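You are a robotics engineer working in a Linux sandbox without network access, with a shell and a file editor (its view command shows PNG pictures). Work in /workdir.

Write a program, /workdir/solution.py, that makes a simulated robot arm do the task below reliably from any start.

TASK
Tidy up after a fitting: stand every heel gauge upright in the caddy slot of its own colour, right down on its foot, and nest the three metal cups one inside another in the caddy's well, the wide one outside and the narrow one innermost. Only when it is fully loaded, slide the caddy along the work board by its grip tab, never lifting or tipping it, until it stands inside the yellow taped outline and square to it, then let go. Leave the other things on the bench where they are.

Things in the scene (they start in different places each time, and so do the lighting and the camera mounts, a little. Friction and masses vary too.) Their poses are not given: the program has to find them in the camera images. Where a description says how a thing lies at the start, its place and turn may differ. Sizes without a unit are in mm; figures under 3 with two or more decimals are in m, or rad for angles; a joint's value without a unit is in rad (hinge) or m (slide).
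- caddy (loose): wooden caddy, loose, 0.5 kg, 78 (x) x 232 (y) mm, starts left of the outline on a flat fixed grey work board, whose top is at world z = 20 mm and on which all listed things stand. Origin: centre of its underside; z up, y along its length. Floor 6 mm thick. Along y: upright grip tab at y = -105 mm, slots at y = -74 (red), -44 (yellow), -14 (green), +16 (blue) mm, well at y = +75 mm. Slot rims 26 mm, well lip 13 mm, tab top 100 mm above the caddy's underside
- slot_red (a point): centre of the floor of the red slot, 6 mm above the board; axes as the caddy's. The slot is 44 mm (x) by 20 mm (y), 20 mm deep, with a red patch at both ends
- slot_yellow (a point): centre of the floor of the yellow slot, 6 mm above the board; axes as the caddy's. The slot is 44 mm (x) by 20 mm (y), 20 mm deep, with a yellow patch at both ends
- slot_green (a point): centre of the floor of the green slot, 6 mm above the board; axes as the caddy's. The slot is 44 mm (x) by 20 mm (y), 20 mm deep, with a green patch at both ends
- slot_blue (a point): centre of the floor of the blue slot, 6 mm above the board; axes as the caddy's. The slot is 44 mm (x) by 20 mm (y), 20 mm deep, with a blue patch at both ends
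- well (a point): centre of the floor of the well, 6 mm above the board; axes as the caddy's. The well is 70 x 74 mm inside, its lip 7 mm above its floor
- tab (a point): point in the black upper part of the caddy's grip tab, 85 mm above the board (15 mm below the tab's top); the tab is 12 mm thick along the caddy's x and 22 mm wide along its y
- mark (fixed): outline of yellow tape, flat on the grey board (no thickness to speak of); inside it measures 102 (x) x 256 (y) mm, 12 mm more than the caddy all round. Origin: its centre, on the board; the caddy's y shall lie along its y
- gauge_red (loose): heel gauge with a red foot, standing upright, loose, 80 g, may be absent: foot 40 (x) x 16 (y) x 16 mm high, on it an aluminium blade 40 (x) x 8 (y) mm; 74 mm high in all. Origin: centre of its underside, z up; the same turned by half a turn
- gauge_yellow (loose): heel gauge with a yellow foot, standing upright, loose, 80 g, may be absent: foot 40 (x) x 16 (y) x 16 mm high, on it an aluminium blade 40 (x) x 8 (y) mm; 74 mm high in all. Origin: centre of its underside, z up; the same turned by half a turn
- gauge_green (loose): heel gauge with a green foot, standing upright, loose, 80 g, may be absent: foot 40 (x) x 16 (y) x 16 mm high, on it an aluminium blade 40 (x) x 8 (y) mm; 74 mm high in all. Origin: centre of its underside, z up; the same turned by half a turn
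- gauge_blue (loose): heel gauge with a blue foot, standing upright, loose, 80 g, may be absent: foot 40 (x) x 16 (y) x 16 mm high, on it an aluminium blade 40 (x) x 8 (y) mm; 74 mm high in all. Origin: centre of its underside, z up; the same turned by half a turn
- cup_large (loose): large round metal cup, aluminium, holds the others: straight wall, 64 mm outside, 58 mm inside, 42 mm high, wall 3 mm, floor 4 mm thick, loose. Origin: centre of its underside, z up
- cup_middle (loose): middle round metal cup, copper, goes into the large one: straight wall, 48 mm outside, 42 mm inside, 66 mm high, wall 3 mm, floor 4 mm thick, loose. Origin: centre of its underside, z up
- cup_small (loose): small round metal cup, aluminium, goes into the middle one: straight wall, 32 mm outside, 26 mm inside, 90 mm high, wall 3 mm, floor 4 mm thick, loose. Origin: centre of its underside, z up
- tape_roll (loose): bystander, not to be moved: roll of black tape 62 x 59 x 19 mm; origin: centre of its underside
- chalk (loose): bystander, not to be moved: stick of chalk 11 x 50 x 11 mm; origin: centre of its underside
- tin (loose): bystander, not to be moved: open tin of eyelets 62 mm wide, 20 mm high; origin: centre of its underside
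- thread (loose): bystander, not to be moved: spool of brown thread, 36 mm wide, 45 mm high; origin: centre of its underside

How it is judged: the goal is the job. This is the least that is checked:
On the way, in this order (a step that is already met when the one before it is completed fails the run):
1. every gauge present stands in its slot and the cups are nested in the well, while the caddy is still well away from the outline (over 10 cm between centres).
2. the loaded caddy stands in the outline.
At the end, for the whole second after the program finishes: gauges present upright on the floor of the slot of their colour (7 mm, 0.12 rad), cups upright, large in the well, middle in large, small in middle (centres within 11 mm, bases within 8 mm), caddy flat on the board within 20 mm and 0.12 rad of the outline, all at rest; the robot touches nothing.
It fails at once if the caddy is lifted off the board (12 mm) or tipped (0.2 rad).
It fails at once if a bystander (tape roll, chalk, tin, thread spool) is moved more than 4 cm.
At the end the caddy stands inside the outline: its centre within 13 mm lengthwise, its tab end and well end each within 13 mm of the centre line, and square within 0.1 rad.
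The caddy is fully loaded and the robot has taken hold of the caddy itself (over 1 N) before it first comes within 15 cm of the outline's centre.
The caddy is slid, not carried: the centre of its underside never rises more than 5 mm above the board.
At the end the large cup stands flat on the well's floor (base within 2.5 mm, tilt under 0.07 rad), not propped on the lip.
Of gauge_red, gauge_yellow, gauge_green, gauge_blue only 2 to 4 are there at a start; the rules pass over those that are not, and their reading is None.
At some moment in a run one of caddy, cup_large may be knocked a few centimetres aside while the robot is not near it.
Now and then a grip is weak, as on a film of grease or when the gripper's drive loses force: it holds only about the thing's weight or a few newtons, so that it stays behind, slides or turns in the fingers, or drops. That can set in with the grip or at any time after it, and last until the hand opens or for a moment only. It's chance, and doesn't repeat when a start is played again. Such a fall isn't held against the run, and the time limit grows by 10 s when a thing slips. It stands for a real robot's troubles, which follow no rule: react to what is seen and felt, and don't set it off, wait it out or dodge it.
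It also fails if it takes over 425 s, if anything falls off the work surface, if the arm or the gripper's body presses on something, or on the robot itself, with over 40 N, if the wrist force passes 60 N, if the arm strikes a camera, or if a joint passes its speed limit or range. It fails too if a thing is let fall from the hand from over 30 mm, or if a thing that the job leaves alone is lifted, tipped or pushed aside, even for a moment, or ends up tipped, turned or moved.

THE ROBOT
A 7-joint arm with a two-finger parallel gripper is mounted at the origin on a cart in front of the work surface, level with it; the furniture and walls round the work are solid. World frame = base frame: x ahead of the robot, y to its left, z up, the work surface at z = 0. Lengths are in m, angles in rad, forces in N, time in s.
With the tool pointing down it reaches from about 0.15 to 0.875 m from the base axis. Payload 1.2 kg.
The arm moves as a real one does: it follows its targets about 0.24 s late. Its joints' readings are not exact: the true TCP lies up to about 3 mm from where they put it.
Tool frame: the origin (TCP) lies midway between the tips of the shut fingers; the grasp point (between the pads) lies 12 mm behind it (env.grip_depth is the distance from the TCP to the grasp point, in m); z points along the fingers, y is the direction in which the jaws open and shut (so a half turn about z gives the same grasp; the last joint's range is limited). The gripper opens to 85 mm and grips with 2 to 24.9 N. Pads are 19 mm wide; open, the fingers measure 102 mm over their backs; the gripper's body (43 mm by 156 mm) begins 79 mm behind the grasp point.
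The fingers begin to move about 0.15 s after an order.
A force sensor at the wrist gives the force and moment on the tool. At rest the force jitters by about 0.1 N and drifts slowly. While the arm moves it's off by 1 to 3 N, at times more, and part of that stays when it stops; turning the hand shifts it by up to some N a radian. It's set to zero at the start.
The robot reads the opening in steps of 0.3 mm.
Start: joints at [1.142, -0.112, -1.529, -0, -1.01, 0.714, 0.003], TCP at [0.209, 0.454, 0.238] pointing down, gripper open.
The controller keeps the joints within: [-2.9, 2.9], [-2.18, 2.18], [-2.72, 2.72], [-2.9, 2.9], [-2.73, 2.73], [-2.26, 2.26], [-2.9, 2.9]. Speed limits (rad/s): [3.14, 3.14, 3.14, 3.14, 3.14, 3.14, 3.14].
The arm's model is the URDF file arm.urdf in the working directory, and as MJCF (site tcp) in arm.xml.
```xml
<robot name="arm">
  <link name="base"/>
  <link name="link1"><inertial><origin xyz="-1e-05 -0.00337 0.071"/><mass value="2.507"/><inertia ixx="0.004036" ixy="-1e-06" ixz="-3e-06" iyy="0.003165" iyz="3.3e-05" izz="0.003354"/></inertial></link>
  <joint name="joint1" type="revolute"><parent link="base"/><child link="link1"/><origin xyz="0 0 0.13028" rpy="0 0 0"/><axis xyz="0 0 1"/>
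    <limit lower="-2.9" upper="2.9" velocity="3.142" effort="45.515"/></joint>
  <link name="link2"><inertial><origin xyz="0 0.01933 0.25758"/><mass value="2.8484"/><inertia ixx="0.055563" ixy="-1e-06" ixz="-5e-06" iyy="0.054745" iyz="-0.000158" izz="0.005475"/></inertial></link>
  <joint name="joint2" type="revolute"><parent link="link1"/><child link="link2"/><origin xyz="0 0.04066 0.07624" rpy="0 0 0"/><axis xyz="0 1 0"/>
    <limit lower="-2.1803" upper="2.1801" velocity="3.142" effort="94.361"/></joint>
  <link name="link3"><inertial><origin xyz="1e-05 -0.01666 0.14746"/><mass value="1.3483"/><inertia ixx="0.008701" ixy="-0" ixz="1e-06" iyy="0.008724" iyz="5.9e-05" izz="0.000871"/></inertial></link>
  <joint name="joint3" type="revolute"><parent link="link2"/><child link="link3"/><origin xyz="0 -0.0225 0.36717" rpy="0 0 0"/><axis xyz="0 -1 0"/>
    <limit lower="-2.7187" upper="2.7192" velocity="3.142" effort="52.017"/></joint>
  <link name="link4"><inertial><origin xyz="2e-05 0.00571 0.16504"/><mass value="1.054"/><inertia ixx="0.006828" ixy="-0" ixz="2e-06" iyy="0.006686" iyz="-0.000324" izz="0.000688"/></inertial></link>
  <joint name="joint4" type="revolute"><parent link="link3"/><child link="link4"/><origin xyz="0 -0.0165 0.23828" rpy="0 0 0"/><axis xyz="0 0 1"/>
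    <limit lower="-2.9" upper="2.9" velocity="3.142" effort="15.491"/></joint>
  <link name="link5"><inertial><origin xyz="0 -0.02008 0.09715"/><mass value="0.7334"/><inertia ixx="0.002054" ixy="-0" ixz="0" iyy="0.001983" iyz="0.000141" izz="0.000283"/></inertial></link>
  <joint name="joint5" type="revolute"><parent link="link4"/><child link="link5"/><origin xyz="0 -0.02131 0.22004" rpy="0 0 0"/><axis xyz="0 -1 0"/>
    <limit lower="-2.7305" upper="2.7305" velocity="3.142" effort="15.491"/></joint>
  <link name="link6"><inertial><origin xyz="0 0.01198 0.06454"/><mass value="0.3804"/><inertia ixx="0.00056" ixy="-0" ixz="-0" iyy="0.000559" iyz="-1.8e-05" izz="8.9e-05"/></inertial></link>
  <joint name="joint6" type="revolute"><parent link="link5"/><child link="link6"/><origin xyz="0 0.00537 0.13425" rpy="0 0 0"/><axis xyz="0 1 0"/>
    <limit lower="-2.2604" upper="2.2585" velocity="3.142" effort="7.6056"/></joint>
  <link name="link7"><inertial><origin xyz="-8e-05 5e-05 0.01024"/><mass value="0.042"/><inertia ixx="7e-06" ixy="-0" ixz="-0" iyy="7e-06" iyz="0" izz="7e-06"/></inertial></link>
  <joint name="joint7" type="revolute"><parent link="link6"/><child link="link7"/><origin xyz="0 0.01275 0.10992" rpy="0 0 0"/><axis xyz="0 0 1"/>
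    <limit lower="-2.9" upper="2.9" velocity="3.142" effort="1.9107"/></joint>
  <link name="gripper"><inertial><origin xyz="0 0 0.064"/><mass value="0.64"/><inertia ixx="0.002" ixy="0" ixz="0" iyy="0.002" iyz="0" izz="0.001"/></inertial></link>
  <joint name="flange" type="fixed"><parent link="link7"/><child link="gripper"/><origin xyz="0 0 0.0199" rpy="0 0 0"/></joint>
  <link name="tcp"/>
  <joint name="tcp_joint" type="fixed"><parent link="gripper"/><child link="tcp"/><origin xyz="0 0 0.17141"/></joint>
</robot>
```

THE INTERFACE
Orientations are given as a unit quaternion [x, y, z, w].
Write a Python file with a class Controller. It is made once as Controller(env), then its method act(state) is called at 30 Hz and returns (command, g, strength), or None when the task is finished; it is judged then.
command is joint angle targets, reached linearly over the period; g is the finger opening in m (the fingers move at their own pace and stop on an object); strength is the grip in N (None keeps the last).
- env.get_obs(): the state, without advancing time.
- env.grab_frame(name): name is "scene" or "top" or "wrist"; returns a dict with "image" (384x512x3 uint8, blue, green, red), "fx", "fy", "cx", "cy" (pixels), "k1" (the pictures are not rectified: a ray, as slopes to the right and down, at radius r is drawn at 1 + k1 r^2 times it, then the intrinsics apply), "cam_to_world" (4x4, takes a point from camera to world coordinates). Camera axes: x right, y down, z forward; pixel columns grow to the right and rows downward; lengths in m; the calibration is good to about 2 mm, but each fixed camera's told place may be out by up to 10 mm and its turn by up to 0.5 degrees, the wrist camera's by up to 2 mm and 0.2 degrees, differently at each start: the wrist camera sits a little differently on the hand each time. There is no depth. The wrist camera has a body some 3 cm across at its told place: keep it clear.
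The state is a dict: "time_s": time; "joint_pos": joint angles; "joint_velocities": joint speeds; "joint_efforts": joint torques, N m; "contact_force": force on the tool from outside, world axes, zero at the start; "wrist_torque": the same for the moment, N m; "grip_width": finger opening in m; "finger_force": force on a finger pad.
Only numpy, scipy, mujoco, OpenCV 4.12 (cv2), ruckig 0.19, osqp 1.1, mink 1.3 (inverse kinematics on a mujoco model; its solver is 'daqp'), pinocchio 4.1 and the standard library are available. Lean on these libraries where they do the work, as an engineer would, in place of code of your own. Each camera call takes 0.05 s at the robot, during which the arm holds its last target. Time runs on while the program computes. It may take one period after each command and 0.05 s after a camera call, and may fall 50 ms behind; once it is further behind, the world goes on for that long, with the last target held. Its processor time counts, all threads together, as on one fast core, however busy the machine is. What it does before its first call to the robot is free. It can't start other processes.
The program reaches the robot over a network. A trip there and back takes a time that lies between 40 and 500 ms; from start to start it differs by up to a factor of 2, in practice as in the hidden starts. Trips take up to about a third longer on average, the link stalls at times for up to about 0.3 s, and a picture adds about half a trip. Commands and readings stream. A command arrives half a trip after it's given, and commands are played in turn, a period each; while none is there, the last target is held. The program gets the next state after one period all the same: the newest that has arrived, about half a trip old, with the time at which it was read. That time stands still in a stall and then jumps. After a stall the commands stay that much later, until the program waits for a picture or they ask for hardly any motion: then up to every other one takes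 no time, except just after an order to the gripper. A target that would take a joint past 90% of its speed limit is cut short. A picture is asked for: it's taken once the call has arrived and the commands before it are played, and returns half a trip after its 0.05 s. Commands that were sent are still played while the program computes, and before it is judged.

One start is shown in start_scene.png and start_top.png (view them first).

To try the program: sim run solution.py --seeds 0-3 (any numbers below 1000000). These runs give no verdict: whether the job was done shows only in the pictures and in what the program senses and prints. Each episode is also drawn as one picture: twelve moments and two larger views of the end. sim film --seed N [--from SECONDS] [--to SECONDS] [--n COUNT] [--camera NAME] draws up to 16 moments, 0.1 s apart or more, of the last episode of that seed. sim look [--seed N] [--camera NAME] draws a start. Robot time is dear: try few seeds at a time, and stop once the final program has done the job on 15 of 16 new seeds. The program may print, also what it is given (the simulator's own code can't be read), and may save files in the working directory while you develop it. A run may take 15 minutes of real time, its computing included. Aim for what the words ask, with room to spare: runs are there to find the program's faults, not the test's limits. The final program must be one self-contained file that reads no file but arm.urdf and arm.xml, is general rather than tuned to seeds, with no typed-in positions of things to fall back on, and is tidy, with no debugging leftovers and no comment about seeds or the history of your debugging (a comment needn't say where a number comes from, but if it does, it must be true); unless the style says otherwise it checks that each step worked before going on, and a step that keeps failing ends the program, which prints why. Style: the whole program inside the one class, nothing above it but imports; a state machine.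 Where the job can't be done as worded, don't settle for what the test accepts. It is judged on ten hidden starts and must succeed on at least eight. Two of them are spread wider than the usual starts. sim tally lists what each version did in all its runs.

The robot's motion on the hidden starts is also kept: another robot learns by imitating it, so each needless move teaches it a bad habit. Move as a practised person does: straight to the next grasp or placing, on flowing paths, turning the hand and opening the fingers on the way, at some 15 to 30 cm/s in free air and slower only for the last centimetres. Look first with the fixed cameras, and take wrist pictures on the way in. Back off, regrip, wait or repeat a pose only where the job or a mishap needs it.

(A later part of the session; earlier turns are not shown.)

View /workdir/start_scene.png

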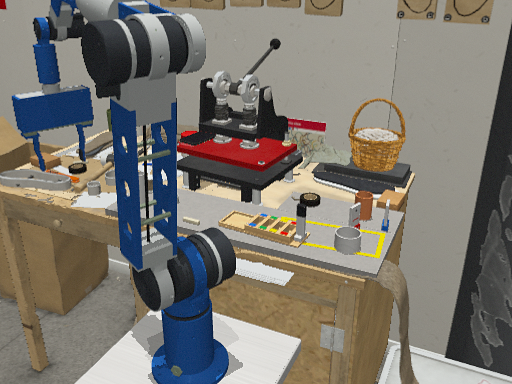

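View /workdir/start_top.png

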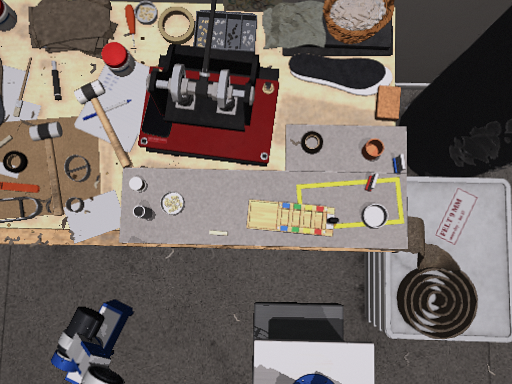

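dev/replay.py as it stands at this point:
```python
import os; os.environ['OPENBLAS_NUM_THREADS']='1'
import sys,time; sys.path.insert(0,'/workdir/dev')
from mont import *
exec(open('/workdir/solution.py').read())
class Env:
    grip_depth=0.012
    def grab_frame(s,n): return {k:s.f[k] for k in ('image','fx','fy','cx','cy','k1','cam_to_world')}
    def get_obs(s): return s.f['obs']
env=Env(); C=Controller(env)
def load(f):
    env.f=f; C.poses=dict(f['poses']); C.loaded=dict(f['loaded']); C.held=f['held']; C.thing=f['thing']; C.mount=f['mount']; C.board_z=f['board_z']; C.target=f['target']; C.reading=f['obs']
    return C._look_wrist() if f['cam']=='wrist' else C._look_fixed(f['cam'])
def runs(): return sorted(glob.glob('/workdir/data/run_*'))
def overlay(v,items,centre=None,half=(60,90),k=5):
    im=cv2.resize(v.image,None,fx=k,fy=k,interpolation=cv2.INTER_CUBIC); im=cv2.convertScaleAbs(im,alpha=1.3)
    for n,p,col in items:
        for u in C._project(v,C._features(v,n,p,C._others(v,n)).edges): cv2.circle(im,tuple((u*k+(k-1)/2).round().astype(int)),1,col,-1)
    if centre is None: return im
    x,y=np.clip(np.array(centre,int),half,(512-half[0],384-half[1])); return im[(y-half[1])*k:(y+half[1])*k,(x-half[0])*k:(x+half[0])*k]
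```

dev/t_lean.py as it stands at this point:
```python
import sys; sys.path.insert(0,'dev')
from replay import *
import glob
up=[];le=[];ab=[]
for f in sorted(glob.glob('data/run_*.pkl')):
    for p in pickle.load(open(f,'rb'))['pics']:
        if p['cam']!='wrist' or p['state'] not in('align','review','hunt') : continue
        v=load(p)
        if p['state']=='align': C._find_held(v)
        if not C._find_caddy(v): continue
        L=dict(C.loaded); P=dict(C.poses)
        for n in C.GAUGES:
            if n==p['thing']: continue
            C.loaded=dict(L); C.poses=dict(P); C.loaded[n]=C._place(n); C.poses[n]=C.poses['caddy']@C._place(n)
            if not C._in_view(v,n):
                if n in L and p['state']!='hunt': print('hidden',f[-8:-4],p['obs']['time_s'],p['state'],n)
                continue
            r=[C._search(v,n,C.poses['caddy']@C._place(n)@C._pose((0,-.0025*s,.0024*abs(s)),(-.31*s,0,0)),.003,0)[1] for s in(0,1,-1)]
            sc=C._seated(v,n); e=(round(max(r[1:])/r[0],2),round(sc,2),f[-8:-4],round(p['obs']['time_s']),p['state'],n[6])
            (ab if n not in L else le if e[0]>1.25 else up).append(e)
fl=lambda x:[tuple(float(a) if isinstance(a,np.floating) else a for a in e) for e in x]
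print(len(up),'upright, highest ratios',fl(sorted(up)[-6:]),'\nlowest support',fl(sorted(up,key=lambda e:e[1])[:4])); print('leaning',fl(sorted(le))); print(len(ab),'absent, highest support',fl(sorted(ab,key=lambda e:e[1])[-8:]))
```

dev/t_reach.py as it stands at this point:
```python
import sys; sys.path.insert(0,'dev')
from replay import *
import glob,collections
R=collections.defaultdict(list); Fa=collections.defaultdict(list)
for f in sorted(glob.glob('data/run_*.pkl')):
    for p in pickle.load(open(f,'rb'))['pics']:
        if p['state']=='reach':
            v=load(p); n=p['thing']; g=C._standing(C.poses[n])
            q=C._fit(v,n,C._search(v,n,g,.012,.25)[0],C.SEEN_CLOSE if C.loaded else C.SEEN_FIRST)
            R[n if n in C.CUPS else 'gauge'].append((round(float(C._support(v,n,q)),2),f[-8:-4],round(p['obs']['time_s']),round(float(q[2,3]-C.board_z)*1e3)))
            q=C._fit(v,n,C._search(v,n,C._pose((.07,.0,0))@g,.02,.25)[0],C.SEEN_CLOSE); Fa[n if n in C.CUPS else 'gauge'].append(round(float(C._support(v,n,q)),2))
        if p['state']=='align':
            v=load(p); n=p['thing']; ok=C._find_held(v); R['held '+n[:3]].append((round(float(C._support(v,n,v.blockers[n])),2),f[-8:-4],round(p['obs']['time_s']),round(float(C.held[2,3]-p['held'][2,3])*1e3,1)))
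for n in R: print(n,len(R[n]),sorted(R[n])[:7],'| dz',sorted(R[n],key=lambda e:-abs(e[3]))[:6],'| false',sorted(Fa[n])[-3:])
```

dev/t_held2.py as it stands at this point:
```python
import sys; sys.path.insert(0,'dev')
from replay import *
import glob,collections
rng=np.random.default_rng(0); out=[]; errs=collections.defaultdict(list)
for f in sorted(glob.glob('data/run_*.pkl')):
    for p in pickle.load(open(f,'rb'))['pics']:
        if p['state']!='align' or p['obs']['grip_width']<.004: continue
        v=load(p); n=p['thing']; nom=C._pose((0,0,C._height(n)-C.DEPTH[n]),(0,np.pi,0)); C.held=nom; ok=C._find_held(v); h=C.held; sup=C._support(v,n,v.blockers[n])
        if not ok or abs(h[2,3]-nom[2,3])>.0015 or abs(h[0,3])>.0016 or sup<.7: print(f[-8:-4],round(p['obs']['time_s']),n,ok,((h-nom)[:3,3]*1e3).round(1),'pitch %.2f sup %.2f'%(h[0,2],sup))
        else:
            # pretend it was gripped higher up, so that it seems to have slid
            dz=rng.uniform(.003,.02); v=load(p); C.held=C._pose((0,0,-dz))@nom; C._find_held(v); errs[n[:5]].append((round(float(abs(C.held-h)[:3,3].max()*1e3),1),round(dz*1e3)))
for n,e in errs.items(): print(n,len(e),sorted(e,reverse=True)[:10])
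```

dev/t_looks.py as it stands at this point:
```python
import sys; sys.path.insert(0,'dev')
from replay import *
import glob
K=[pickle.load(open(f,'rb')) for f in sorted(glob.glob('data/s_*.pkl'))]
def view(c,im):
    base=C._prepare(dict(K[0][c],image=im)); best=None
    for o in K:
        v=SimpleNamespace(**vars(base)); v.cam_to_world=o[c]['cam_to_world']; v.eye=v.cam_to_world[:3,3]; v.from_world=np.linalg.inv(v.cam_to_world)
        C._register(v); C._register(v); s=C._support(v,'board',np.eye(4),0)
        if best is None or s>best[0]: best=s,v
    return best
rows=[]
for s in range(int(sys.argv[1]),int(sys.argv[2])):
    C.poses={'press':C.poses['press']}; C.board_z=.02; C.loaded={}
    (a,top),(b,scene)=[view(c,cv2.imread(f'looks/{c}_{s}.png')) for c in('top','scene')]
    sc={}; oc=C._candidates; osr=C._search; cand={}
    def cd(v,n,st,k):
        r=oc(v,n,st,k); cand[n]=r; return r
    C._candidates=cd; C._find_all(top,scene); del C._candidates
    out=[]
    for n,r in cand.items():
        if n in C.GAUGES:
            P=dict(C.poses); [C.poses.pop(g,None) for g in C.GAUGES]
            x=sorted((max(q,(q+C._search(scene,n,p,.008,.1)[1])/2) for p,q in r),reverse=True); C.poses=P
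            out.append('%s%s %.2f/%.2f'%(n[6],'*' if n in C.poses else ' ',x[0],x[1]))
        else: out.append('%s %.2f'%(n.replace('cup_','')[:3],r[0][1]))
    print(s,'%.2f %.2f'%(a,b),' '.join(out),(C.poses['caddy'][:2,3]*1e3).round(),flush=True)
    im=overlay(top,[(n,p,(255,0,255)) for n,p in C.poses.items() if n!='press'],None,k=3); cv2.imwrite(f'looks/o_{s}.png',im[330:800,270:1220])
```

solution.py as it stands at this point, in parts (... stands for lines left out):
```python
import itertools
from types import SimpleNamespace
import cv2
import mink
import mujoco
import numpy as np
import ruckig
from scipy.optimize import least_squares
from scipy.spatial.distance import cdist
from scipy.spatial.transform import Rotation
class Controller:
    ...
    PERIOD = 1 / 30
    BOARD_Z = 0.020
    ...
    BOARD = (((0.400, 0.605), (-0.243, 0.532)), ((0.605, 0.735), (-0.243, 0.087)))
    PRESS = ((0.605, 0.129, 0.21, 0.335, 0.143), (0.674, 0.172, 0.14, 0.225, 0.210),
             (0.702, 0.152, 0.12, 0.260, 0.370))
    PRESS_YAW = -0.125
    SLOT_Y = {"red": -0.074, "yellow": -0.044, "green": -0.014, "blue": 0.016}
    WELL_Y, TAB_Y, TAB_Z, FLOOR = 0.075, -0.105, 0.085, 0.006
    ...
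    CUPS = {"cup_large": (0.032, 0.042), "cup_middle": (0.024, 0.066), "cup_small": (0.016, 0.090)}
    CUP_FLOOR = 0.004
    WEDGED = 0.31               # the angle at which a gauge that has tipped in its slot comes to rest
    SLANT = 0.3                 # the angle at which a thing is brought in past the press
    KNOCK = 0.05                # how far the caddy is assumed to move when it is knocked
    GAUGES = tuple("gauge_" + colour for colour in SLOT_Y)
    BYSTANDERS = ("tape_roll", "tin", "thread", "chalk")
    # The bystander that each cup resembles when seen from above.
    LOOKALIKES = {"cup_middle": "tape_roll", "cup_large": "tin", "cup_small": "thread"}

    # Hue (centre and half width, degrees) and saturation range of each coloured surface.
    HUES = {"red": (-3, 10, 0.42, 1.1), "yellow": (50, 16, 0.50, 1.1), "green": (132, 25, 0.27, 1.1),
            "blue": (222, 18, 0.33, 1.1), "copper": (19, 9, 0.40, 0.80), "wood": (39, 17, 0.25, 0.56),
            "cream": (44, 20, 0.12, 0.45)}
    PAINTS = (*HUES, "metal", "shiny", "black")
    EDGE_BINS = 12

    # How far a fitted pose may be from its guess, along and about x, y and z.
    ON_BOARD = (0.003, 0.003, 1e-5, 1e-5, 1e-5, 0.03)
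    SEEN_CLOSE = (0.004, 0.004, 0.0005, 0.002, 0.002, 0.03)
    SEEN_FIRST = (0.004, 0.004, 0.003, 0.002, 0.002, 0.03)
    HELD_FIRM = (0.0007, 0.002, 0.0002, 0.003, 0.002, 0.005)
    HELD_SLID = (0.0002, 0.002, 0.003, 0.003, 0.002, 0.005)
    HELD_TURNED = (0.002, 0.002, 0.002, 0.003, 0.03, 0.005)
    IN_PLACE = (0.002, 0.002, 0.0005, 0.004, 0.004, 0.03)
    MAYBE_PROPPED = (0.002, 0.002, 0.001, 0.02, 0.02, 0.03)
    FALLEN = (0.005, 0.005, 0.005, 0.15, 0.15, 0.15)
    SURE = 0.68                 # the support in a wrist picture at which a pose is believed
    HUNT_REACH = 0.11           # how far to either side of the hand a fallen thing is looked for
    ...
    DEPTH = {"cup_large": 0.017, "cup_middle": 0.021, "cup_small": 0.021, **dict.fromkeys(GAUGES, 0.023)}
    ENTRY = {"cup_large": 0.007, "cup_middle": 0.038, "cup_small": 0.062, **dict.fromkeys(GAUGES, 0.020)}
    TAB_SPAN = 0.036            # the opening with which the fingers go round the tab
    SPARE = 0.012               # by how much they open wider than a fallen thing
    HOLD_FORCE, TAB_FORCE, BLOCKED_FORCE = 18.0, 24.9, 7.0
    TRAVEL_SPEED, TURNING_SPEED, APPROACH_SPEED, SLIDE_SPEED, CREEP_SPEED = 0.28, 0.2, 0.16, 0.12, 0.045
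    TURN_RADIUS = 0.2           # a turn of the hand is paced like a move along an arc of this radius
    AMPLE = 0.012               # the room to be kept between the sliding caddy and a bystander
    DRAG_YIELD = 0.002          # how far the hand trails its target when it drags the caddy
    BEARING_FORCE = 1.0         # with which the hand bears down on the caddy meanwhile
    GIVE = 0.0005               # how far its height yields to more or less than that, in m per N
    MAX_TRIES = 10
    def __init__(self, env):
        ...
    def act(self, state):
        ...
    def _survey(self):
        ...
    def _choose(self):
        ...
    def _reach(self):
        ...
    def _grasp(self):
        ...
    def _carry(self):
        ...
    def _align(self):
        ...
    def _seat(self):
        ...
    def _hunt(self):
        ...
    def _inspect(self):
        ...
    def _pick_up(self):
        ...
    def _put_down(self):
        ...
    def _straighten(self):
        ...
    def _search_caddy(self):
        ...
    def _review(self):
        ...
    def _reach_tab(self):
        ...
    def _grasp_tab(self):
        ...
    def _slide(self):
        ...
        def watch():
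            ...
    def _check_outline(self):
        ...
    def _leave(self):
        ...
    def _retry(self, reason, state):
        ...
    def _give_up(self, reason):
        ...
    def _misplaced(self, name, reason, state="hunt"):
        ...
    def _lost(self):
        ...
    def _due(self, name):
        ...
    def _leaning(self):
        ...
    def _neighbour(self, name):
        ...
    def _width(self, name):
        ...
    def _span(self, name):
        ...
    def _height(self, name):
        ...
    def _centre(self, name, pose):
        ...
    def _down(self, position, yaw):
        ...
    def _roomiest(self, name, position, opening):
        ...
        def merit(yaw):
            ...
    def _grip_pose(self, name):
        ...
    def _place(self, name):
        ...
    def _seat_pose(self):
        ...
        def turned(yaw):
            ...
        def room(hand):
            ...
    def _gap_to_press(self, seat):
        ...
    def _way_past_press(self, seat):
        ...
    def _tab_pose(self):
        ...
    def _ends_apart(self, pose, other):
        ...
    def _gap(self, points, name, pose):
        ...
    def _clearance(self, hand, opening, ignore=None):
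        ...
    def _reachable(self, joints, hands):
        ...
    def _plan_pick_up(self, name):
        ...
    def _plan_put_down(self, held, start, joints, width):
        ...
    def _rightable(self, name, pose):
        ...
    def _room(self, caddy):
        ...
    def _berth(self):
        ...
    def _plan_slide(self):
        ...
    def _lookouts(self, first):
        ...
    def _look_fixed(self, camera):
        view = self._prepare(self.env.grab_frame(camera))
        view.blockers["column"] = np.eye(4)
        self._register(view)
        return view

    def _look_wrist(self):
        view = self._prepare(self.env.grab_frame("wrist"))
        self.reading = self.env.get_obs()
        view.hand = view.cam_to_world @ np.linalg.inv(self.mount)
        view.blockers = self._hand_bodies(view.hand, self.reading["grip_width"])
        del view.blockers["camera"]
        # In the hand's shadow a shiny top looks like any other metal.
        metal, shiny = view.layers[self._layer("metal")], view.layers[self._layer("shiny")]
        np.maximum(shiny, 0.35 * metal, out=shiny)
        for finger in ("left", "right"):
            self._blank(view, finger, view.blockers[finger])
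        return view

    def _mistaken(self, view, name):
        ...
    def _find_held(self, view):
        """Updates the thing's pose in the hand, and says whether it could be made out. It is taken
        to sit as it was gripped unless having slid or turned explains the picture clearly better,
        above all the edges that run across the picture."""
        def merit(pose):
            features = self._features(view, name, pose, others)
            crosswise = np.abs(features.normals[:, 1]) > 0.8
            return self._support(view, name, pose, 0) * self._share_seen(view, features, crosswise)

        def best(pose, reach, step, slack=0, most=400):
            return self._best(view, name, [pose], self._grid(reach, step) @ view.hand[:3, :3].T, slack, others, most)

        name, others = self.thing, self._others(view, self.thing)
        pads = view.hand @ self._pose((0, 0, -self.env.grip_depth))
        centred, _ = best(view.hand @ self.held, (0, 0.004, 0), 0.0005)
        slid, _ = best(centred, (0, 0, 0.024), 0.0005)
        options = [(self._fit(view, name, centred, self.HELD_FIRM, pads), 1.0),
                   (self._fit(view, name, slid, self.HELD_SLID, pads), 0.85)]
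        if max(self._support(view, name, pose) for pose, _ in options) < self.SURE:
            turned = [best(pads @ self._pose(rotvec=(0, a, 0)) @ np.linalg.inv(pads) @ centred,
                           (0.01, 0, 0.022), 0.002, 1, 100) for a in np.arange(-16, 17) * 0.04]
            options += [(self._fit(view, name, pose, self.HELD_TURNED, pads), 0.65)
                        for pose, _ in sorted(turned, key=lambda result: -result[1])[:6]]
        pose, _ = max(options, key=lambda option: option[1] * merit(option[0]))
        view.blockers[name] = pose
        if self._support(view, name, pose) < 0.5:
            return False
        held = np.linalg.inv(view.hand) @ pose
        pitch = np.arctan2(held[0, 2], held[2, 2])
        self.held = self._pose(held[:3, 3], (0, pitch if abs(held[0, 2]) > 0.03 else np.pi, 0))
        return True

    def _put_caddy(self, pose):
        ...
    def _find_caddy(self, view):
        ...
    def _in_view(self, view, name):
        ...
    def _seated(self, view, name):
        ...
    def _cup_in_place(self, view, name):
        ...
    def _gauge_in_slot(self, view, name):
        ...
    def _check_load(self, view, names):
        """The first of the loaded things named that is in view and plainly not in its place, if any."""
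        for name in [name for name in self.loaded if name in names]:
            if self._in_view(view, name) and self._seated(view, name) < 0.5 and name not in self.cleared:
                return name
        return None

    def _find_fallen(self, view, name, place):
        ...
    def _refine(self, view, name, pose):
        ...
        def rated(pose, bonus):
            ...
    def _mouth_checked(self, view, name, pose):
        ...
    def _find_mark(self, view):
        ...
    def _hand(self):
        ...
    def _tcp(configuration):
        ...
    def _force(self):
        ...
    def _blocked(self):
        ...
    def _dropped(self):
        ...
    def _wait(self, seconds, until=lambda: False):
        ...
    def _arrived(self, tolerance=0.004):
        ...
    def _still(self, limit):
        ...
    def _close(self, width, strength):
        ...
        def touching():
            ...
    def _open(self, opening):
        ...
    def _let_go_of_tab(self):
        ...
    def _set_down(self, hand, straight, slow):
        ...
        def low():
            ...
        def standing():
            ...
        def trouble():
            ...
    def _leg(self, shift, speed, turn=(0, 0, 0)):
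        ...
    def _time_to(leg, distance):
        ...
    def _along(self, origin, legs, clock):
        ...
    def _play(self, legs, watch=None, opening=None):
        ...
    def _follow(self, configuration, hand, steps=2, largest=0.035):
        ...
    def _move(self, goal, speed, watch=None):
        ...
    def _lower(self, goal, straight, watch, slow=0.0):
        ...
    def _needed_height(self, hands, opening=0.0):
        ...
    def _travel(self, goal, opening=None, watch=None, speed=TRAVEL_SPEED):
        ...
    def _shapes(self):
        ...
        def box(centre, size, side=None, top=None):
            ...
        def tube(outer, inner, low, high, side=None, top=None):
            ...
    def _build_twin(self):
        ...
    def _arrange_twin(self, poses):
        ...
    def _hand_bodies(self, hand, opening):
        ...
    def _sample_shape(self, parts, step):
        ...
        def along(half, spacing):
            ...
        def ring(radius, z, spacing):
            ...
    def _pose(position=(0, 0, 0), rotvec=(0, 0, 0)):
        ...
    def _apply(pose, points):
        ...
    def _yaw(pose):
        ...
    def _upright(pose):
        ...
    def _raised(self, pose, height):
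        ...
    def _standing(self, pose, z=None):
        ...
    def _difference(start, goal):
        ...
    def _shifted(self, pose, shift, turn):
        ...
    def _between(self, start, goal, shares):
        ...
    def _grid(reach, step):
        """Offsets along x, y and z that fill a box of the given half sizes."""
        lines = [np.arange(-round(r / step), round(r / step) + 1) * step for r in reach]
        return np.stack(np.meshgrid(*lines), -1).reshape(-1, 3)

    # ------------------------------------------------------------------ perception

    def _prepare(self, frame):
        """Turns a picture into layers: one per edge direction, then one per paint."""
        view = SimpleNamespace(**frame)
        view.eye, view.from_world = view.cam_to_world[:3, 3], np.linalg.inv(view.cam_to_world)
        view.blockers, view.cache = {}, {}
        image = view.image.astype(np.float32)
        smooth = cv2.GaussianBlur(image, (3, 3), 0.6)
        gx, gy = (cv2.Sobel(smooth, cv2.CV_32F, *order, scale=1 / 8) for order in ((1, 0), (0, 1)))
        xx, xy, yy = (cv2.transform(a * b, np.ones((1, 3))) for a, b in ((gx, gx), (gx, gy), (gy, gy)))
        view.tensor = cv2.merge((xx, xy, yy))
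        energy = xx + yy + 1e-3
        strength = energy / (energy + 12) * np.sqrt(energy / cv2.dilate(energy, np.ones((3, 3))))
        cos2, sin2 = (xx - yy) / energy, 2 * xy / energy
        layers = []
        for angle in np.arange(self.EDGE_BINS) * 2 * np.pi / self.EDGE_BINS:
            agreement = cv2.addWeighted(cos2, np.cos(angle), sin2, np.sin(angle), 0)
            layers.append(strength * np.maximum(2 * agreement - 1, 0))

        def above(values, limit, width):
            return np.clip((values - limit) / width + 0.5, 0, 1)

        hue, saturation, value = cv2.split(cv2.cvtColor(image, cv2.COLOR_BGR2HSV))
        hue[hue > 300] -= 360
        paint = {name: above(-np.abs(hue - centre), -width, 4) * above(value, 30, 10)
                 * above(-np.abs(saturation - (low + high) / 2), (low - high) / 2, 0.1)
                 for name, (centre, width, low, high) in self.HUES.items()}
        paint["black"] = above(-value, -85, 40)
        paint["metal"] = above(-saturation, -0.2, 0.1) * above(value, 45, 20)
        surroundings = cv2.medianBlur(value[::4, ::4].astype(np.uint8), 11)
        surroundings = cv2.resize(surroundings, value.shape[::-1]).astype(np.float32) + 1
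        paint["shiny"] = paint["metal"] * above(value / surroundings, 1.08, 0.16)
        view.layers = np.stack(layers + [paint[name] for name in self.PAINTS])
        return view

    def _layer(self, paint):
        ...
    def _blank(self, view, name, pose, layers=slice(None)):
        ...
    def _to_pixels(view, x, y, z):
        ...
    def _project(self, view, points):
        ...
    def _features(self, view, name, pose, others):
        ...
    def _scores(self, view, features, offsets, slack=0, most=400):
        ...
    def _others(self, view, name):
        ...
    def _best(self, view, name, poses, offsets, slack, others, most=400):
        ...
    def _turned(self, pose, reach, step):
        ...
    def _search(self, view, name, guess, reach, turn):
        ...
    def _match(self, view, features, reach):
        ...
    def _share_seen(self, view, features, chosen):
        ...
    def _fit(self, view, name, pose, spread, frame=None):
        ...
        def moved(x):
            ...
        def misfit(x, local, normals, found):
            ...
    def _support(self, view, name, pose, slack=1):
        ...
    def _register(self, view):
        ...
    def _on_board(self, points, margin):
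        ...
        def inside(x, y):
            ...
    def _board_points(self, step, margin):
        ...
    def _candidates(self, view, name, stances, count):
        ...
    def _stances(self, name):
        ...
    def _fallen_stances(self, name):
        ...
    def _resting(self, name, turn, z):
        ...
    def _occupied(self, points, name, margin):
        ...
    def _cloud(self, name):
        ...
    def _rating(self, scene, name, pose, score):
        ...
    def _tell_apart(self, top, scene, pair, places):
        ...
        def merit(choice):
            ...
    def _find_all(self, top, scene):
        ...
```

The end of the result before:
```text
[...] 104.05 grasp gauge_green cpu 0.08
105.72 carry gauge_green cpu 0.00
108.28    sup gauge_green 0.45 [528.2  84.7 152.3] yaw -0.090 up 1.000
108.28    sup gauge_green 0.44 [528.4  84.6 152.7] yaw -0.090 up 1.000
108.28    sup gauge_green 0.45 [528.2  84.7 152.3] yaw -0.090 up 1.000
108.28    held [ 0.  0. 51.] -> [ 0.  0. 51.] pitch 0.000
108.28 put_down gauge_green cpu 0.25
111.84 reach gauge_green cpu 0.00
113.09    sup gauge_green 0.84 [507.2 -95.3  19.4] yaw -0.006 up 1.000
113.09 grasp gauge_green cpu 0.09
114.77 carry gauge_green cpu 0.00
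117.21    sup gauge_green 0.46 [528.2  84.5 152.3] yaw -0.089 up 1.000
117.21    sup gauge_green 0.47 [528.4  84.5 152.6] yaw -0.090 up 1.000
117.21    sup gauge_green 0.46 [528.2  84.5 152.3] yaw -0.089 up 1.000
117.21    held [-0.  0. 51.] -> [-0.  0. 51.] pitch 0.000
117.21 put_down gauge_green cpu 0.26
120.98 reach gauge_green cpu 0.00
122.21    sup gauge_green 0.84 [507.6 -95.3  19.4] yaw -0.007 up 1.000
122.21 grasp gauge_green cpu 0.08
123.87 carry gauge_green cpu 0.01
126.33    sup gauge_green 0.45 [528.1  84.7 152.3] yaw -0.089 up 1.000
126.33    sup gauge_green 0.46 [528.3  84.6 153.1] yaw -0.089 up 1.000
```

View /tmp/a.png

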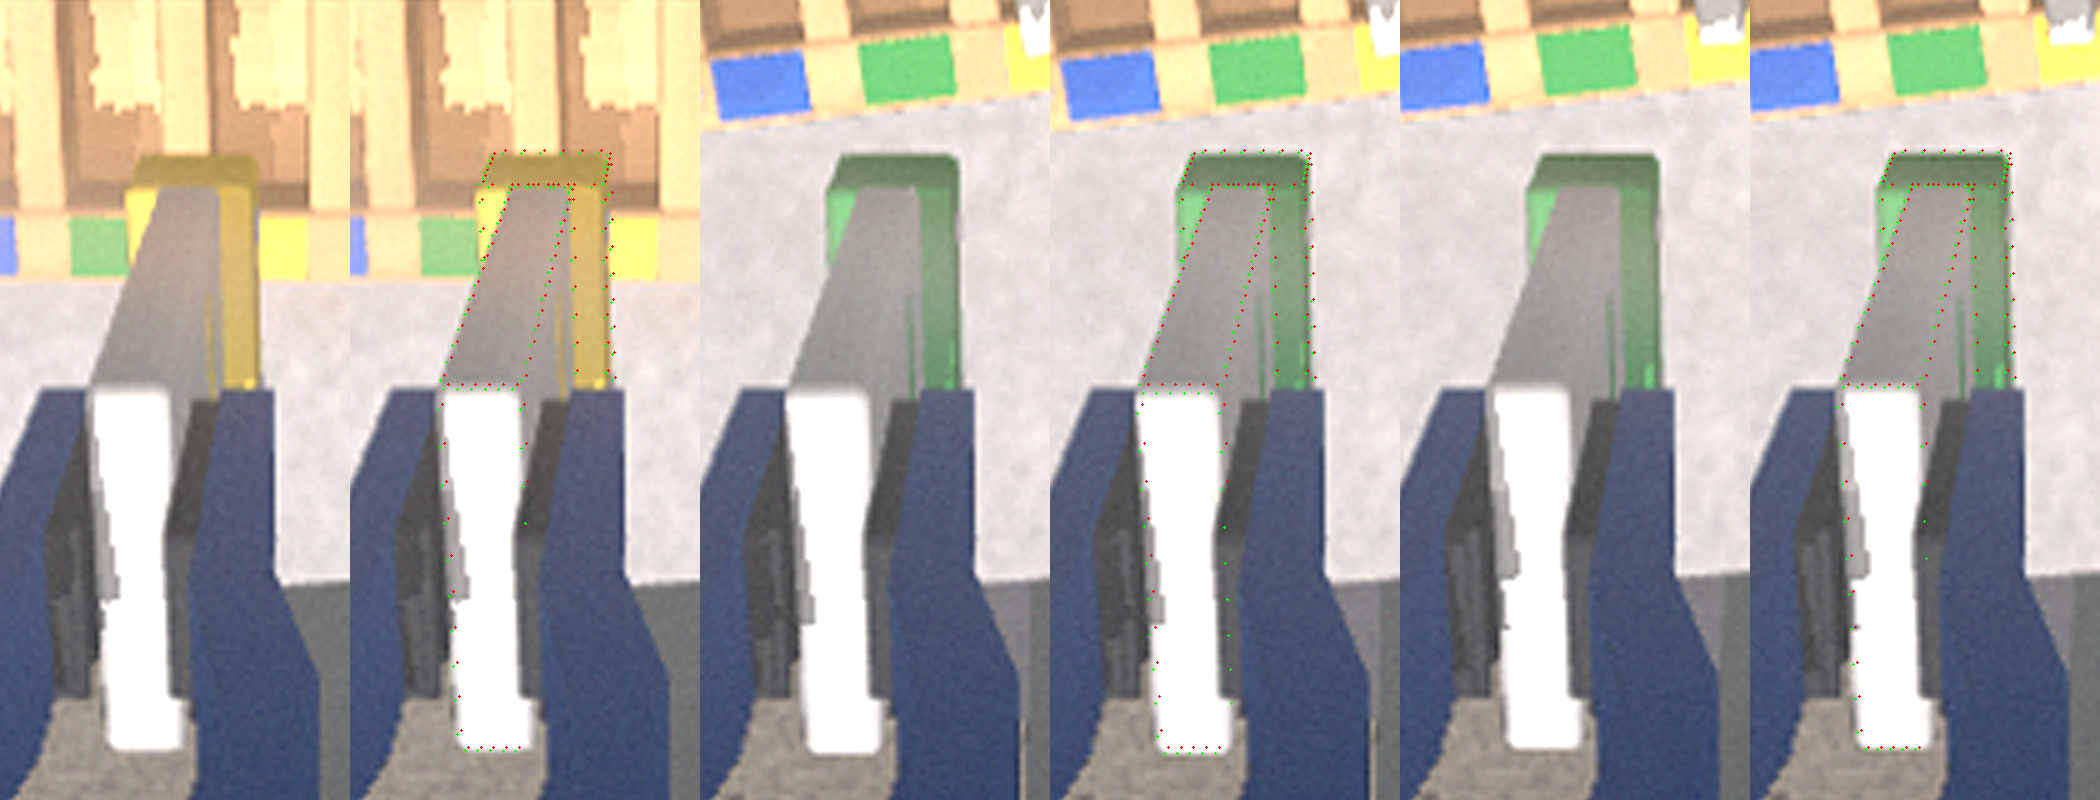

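```bash
cd /workdir && cat > dev/t_col.py <<'E'
import sys; sys.path.insert(0,'dev')
from replay import *
import collections
R=collections.defaultdict(list)
for f in runs():
    for p in pickle.load(open(f,'rb'))['pics']:
        n=p['thing']
        if p['state'] in('align','reach') and n in C.GAUGES:
            v=load(p)
            if p['state']=='align': C._find_held(v); q=v.blockers[n]
            else: q=C._fit(v,n,C._search(v,n,C._standing(C.poses[n]),.012,.25)[0],C.SEEN_CLOSE)
            F=C._features(v,n,q,C._others(v,n)); L=C._layer(n[6:])
            e=C._share_seen(v,F,np.ones(len(F.edges),bool))
            u=C._project(v,F.spots[F.layers==L]).round().astype(int)
            if not len(u): continue
            hsv=cv2.cvtColor(v.image.astype(np.float32),cv2.COLOR_BGR2HSV)[u[:,1],u[:,0]]; hsv[hsv[:,0]>300,0]-=360
            R[n,p['state']].append((round(float(v.layers[L][u[:,1],u[:,0]].mean()),2),f[-8:-4],round(p['obs']['time_s']),'edges %.2f'%e,'sup %.2f'%C._support(v,n,q),np.percentile(hsv[:,0],(15,50,85)).round().tolist(),np.percentile(hsv[:,1],(15,50,85)).round(2).tolist()))
for k in sorted(R):
    print(k,len(R[k])); seen=set()
    for r in sorted(R[k]):
        if r[1] not in seen and len(seen)<5: print('   ',r)
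        seen.add(r[1])
E
python dev/t_col.py
```

```text
('gauge_blue', 'align') 20
    (0.33, '896b', 56, 'edges 0.76', 'sup 0.63', [60.0, 90.0, 221.0], [0.02, 0.03, 0.58])
    (0.44, 'a387', 50, 'edges 0.80', 'sup 0.78', [222.0, 224.0, 228.0], [0.2, 0.31, 0.51])
    (0.45, 'e214', 50, 'edges 0.80', 'sup 0.76', [218.0, 223.0, 232.0], [0.21, 0.32, 0.5])
    (0.47, '9712', 49, 'edges 0.82', 'sup 0.77', [220.0, 223.0, 230.0], [0.21, 0.34, 0.51])
    (0.58, 'd1cb', 115, 'edges 0.49', 'sup 0.57', [215.0, 218.0, 231.0], [0.1, 0.61, 0.67])
('gauge_blue', 'reach') 17
    (0.04, '8002', 73, 'edges 0.47', 'sup 0.43', [30.0, 36.0, 211.0], [0.07, 0.08, 0.09])
    (0.65, 'a387', 46, 'edges 0.88', 'sup 0.96', [219.0, 222.0, 226.0], [0.25, 0.38, 0.57])
    (0.69, '769b', 54, 'edges 0.86', 'sup 0.98', [57.0, 219.0, 223.0], [0.48, 0.64, 0.68])
    (0.69, '9712', 45, 'edges 0.87', 'sup 0.96', [218.0, 221.0, 224.0], [0.25, 0.41, 0.56])
    (0.72, 'e214', 46, 'edges 0.89', 'sup 0.96', [211.0, 221.0, 224.0], [0.16, 0.41, 0.57])
('gauge_green', 'align') 34
    (0.06, 'ea37', 62, 'edges 0.76', 'sup 0.46', [91.0, 100.0, 118.0], [0.16, 0.2, 0.25])
    (0.08, '0320', 67, 'edges 0.64', 'sup 0.41', [28.0, 29.0, 31.0], [0.4, 0.41, 0.43])
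    (0.37, '9712', 40, 'edges 0.79', 'sup 0.69', [88.0, 98.0, 119.0], [0.3, 0.37, 0.41])
    (0.37, 'a387', 41, 'edges 0.84', 'sup 0.66', [84.0, 98.0, 120.0], [0.32, 0.38, 0.4])
    (0.37, 'e214', 41, 'edges 0.79', 'sup 0.69', [88.0, 100.0, 122.0], [0.32, 0.37, 0.41])
('gauge_green', 'reach') 31
    (0.33, 'ea37', 76, 'edges 0.83', 'sup 0.84', [103.0, 120.0, 126.0], [0.14, 0.23, 0.33])
    (0.6, 'e214', 37, 'edges 0.88', 'sup 0.90', [101.0, 123.0, 129.0], [0.16, 0.31, 0.44])
    (0.61, 'a387', 37, 'edges 0.87', 'sup 0.89', [114.0, 124.0, 128.0], [0.17, 0.3, 0.45])
    (0.61, 'd607', 29, 'edges 0.76', 'sup 0.92', [70.0, 111.0, 123.0], [0.18, 0.46, 0.51])
    (0.65, '9712', 36, 'edges 0.89', 'sup 0.90', [101.0, 125.0, 129.0], [0.16, 0.32, 0.45])
('gauge_red', 'align') 17
    (0.18, '9288', 38, 'edges 0.49', 'sup 0.32', [12.0, 33.0, 61.0], [0.07, 0.44, 0.64])
    (0.18, 'cf85', 37, 'edges 0.43', 'sup 0.34', [12.0, 39.0, 60.0], [0.1, 0.57, 0.65])
    (0.72, 'd607', 15, 'edges 0.84', 'sup 0.80', [2.0, 4.0, 8.0], [0.58, 0.7, 0.73])
    (0.76, '69ba', 9, 'edges 0.76', 'sup 0.76', [-0.0, 2.0, 4.0], [0.67, 0.76, 0.79])
    (0.76, '8002', 9, 'edges 0.75', 'sup 0.76', [-1.0, 2.0, 3.0], [0.61, 0.73, 0.78])
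('gauge_red', 'reach') 19
    (0.0, 'b78b', 77, 'edges 0.87', 'sup 0.36', [41.0, 42.0, 42.0], [0.67, 0.67, 0.68])
    (0.75, 'd1cb', 43, 'edges 0.86', 'sup 0.91', [-1.0, 2.0, 11.0], [0.59, 0.71, 0.78])
    (0.77, '50d0', 39, 'edges 0.85', 'sup 0.97', [1.0, 2.0, 11.0], [0.26, 0.74, 0.77])
    (0.77, 'cf85', 68, 'edges 0.85', 'sup 0.95', [1.0, 2.0, 8.0], [0.39, 0.72, 0.76])
    (0.78, '8002', 5, 'edges 0.84', 'sup 0.89', [1.0, 3.0, 8.0], [0.37, 0.7, 0.75])
('gauge_yellow', 'align') 26
    (0.3, 'ea37', 44, 'edges 0.69', 'sup 0.68', [39.0, 41.0, 43.0], [0.43, 0.48, 0.51])
    (0.46, '69ba', 84, 'edges 0.63', 'sup 0.55', [30.0, 40.0, 49.0], [0.42, 0.46, 0.64])
    (0.78, 'd1cb', 56, 'edges 0.73', 'sup 0.76', [44.0, 45.0, 46.0], [0.6, 0.64, 0.66])
    (0.8, '0320', 50, 'edges 0.78', 'sup 0.79', [45.0, 47.0, 49.0], [0.51, 0.62, 0.64])
    (0.81, '8002', 18, 'edges 0.85', 'sup 0.78', [46.0, 47.0, 47.0], [0.64, 0.66, 0.69])
('gauge_yellow', 'reach') 23
    (0.5, 'ea37', 40, 'edges 0.82', 'sup 0.90', [44.0, 44.0, 46.0], [0.44, 0.5, 0.53])
    (0.56, '69ba', 63, 'edges 0.51', 'sup 0.57', [22.0, 45.0, 46.0], [0.06, 0.64, 0.66])
    (0.69, '2473', 34, 'edges 0.84', 'sup 0.93', [43.0, 44.0, 46.0], [0.41, 0.55, 0.61])
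    (0.81, '2472', 45, 'edges 0.77', 'sup 0.87', [43.0, 45.0, 45.0], [0.41, 0.64, 0.67])
    (0.81, '50d0', 47, 'edges 0.90', 'sup 0.96', [43.0, 44.0, 46.0], [0.4, 0.65, 0.7])
```

```bash
cd /workdir && python - <<'E'
exec(open('dev/ed.py').read())
rep('''            "cream": (44, 20, 0.12, 0.45)}
''','''            "cream": (44, 20, 0.12, 0.45)}
    # Close up, glare and light off the wood can wash out a gauge's foot.
    CLOSE_HUES = {**HUES, "yellow": (50, 16, 0.46, 1.1), "green": (120, 38, 0.16, 1.1), "blue": (222, 18, 0.22, 1.1)}
''')
rep('''self._prepare(self.env.grab_frame(camera))''','''self._prepare(self.env.grab_frame(camera), self.HUES)''')
rep('''self._prepare(self.env.grab_frame("wrist"))''','''self._prepare(self.env.grab_frame("wrist"), self.CLOSE_HUES)''')
rep('''    def _prepare(self, frame):''','''    def _prepare(self, frame, hues):''')
rep('''in self.HUES.items()}''','''in hues.items()}''')
rep('''        if self._support(view, name, pose) < 0.5:
            return False
''','''        features = self._features(view, name, pose, others)
        outlined = self._share_seen(view, features, np.ones(len(features.edges), bool)) > 0.65
        if self._support(view, name, pose) < 0.5 and not outlined:
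            return False
''')
rep('''self._seated(view, name) < 0.5 and''','''self._seated(view, name) < 0.4 and''')
save()
E
sed -i 's/C._prepare(dict(K\[0\]\[c\],image=im))/C._prepare(dict(K[0][c],image=im),C.HUES)/' dev/t_looks.py
python dev/t_col.py > /tmp/c.txt & python dev/t_lean.py > /tmp/l.txt & python dev/t_reach.py > /tmp/r.txt & python dev/t_held2.py > /tmp/h.txt; wait; cat /tmp/c.txt | grep -A3 "^(" | cut -c1-70; cat /tmp/l.txt /tmp/r.txt /tmp/h.txt
```

```text
('gauge_blue', 'align') 20
    (0.33, '896b', 56, 'edges 0.76', 'sup 0.63', [60.0, 90.0, 221.0], 
    (0.58, 'd1cb', 115, 'edges 0.49', 'sup 0.57', [215.0, 218.0, 231.0
    (0.68, '9712', 49, 'edges 0.82', 'sup 0.79', [220.0, 223.0, 230.0]
--
('gauge_blue', 'reach') 17
    (0.02, '8002', 73, 'edges 0.48', 'sup 0.41', [30.0, 35.0, 43.0], [
    (0.69, '769b', 54, 'edges 0.86', 'sup 0.98', [57.0, 219.0, 223.0],
    (0.8, '602a', 57, 'edges 0.89', 'sup 0.97', [217.0, 218.0, 221.0],
--
('gauge_green', 'align') 34
    (0.08, '0320', 67, 'edges 0.64', 'sup 0.41', [28.0, 29.0, 31.0], [
    (0.42, 'd1cb', 86, 'edges 0.40', 'sup 0.57', [-1.0, 38.0, 134.0], 
    (0.68, 'ea37', 126, 'edges 0.72', 'sup 0.76', [86.0, 100.0, 119.0]
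--
('gauge_green', 'reach') 31
    (0.7, 'd607', 29, 'edges 0.76', 'sup 0.92', [70.0, 111.0, 123.0], 
    (0.7, 'e8de', 89, 'edges 0.86', 'sup 0.96', [84.0, 132.0, 135.0], 
    (0.71, 'ea37', 76, 'edges 0.83', 'sup 0.93', [103.0, 120.0, 126.0]
--
('gauge_red', 'align') 17
    (0.18, '9288', 38, 'edges 0.49', 'sup 0.32', [12.0, 33.0, 61.0], [
    (0.18, 'cf85', 37, 'edges 0.43', 'sup 0.34', [12.0, 39.0, 60.0], [
    (0.72, 'd607', 15, 'edges 0.84', 'sup 0.80', [2.0, 4.0, 8.0], [0.5
--
('gauge_red', 'reach') 19
    (0.0, 'b78b', 77, 'edges 0.87', 'sup 0.36', [41.0, 42.0, 42.0], [0
    (0.75, 'd1cb', 43, 'edges 0.86', 'sup 0.91', [-1.0, 2.0, 11.0], [0
    (0.77, '50d0', 39, 'edges 0.85', 'sup 0.97', [1.0, 2.0, 11.0], [0.
--
('gauge_yellow', 'align') 26
    (0.49, '69ba', 84, 'edges 0.64', 'sup 0.59', [30.0, 40.0, 49.0], [
    (0.59, 'ea37', 44, 'edges 0.69', 'sup 0.74', [39.0, 41.0, 43.0], [
    (0.8, 'd1cb', 56, 'edges 0.73', 'sup 0.76', [44.0, 45.0, 46.0], [0
--
('gauge_yellow', 'reach') 23
    (0.54, '69ba', 92, 'edges 0.55', 'sup 0.62', [34.0, 46.0, 48.0], [
    (0.76, 'ea37', 40, 'edges 0.82', 'sup 0.94', [44.0, 44.0, 46.0], [
    (0.78, '2473', 34, 'edges 0.84', 'sup 0.94', [43.0, 44.0, 46.0], [
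hidden 8002 31.8 align gauge_yellow
133 upright, highest ratios [(0.73, 0.93, '0320', 71, 'align', 'r'), (0.73, 0.97, '8002', 18, 'align', 'r'), (0.76, 0.96, '8002', 60, 'hunt', 'r'), (0.79, 0.93, '0320', 86, 'align', 'r'), (0.79, 0.94, '8002', 60, 'hunt', 'y'), (0.83, 0.59, 'd1cb', 116, 'hunt', 'r')] 
lowest support [(0.65, 0.59, 'd1cb', 88, 'hunt', 'r'), (0.83, 0.59, 'd1cb', 116, 'hunt', 'r'), (0.56, 0.63, 'd1cb', 115, 'align', 'r'), (0.56, 0.66, 'd1cb', 106, 'align', 'r')]
leaning [(1.35, 0.72, 'd1cb', 88, 'hunt', 'y'), (1.39, 0.88, '896b', 52, 'align', 'g'), (1.54, 0.91, 'd1cb', 106, 'align', 'y'), (1.63, 0.93, 'd1cb', 115, 'align', 'y'), (1.67, 0.9, 'd1cb', 115, 'align', 'g'), (1.7, 0.92, 'd1cb', 116, 'hunt', 'y'), (1.94, 0.91, '896b', 54, 'align', 'g'), (2.99, 0.92, '896b', 56, 'align', 'g'), (3.2, 0.88, 'd1cb', 116, 'hunt', 'g'), (3.52, 0.94, 'd607', 46, 'align', 'y')]
517 absent, highest support [(0.98, 0.33, 'b78b', 90, 'hunt', 'y'), (2.8, 0.33, '602a', 21, 'align', 'g'), (1.81, 0.33, 'ac9c', 31, 'align', 'r'), (0.58, 0.34, '8a52', 18, 'align', 'r'), (0.51, 0.35, '602a', 11, 'align', 'r'), (1.92, 0.35, '50d0', 32, 'align', 'r'), (1.5, 0.41, '7b97', 39, 'align', 'b'), (1.11, 0.43, '2472', 21, 'align', 'r')]
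cup_large 23 [(0.86, '2472', 6, -2), (0.88, '0320', 4, -2), (0.92, '602a', 6, -2), (0.92, '73c2', 6, -2), (0.93, 'b78b', 6, -2), (0.94, '896b', 6, -1), (0.94, 'ea37', 6, -1)] | dz [(0.97, '2473', 6, -4), (0.95, '9288', 5, -4), (0.95, 'cf85', 5, -3), (0.97, '769b', 6, -3), (0.98, '7b97', 6, -3), (0.98, '50d0', 6, -3)] | false [0.46, 0.47, 0.49]
held cup 69 [(0.72, '2472', 29, 0.0), (0.74, '2472', 11, -0.2), (0.75, '0320', 30, -0.1), (0.77, '896b', 11, 0.0), (0.77, '896b', 32, -0.1), (0.77, 'd1cb', 28, -0.8), (0.78, 'ea37', 21, 0.2)] | dz [(0.86, '50d0', 19, -2.2), (0.86, '2473', 29, 0.8), (0.84, '9288', 29, 0.8), (0.87, '6599', 17, -0.8), (0.85, 'cf85', 27, 0.8), (0.88, 'e8de', 8, -0.8)] | false []
cup_middle 25 [(0.69, 'e8de', 41, -2), (0.75, 'e8de', 36, -2), (0.92, 'ea37', 16, -1), (0.93, '2472', 16, -2), (0.94, '0320', 14, -2), (0.96, '896b', 17, -2), (0.96, '9712', 16, -2)] | dz [(0.94, '0320', 14, -2), (0.93, '2472', 16, -2), (0.98, '2473', 15, -2), (0.98, '9288', 14, -2), (0.99, '6599', 22, -2), (0.98, 'cf85', 14, -2)] | false [0.2, 0.21, 0.21]
cup_small 26 [(0.67, 'a00e', 5, -11), (0.83, '2472', 26, -2), (0.83, '896b', 28, -2), (0.87, '0320', 25, -2), (0.87, 'cf85', 24, -1), (0.88, 'b78b', 26, -2), (0.89, 'ea37', 30, -2)] | dz [(0.67, 'a00e', 5, -11), (0.9, 'a00e', 8, -3), (0.87, '0320', 25, -2), (0.83, '2472', 26, -2), (0.94, '2473', 25, -2), (0.99, 'e8de', 56, -2)] | false [0.49, 0.51, 0.53]
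gauge 90 [(0.36, 'b78b', 77, 0), (0.41, '8002', 73, 0), (0.55, '69ba', 29, 0), (0.58, '69ba', 63, 0), (0.62, '69ba', 92, 0), (0.83, '8002', 28, 2), (0.84, '8002', 44, 0)] | dz [(0.96, 'd1cb', 82, 2), (0.9, '896b', 39, 2), (0.95, '8a52', 32, 2), (0.95, '8a52', 79, 2), (0.88, 'd607', 42, 2), (0.83, '8002', 28, 2)] | false [0.52, 0.55, 0.57]
held gau 97 [(0.32, '9288', 38, 0.0), (0.34, 'cf85', 37, 0.0), (0.41, '0320', 67, 0.0), (0.57, 'd1cb', 86, 0.0), (0.57, 'd1cb', 115, 4.0), (0.59, '69ba', 56, -33.4), (0.59, '69ba', 84, -12.6)] | dz [(0.59, '69ba', 56, -33.4), (0.62, '69ba', 22, -32.6), (0.59, '69ba', 84, -12.6), (0.82, '8002', 32, 4.6), (0.57, 'd1cb', 115, 4.0), (0.66, '0320', 65, -3.4)] | false []
0320 65 gauge_green True [25.4 -0.  -8.9] pitch -0.43 sup 0.65
0320 67 gauge_green True [26.2  0.2 -7.6] pitch -0.43 sup 0.67
0320 71 gauge_green True [23.7  0.1 -6.6] pitch -0.39 sup 0.78
0320 84 gauge_blue True [24.8  0.1 -7.8] pitch -0.42 sup 0.68
0320 86 gauge_blue True [24.6 -0.  -8.5] pitch -0.42 sup 0.69
d1cb 86 gauge_green True [ 0.3 -1.1  0. ] pitch 0.00 sup 0.57
896b 44 gauge_green True [ 0.7 -0.5  3. ] pitch 0.00 sup 0.89
896b 56 gauge_blue True [ 1.6 -0.4 -0.1] pitch 0.00 sup 0.63
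69ba 22 gauge_yellow True [-28.2   5.2 -35.3] pitch 0.60 sup 0.65
69ba 56 gauge_yellow True [ 34.8   1.1 -14.8] pitch -0.52 sup 0.53
69ba 84 gauge_yellow True [  2.3   1.3 -12.7] pitch -0.13 sup 0.56
8002 32 gauge_green True [0.4 1.5 4.6] pitch 0.00 sup 0.82
50d0 19 cup_middle True [ 1.2 -1.9 -2.2] pitch 0.00 sup 0.86
6500 33 cup_small True [2.1 2.1 0.1] pitch 0.00 sup 0.85
cup_l 22 [(6.9, 7), (4.7, 6), (2.6, 13), (2.5, 20), (0.5, 5), (0.2, 13), (0.1, 20), (0.1, 19), (0.1, 17), (0.1, 14)]
cup_m 25 [(1.0, 19), (0.3, 19), (0.2, 19), (0.2, 17), (0.2, 15), (0.2, 11), (0.2, 10), (0.2, 7), (0.2, 7), (0.1, 20)]
cup_s 20 [(1.4, 13), (0.7, 14), (0.7, 3), (0.6, 17), (0.6, 16), (0.5, 9), (0.4, 20), (0.4, 18), (0.4, 16), (0.4, 15)]
gauge 82 [(7.9, 8), (5.4, 5), (4.9, 5), (4.0, 4), (3.8, 4), (3.6, 4), (2.9, 5), (2.8, 16), (1.6, 18), (1.4, 18)]
```

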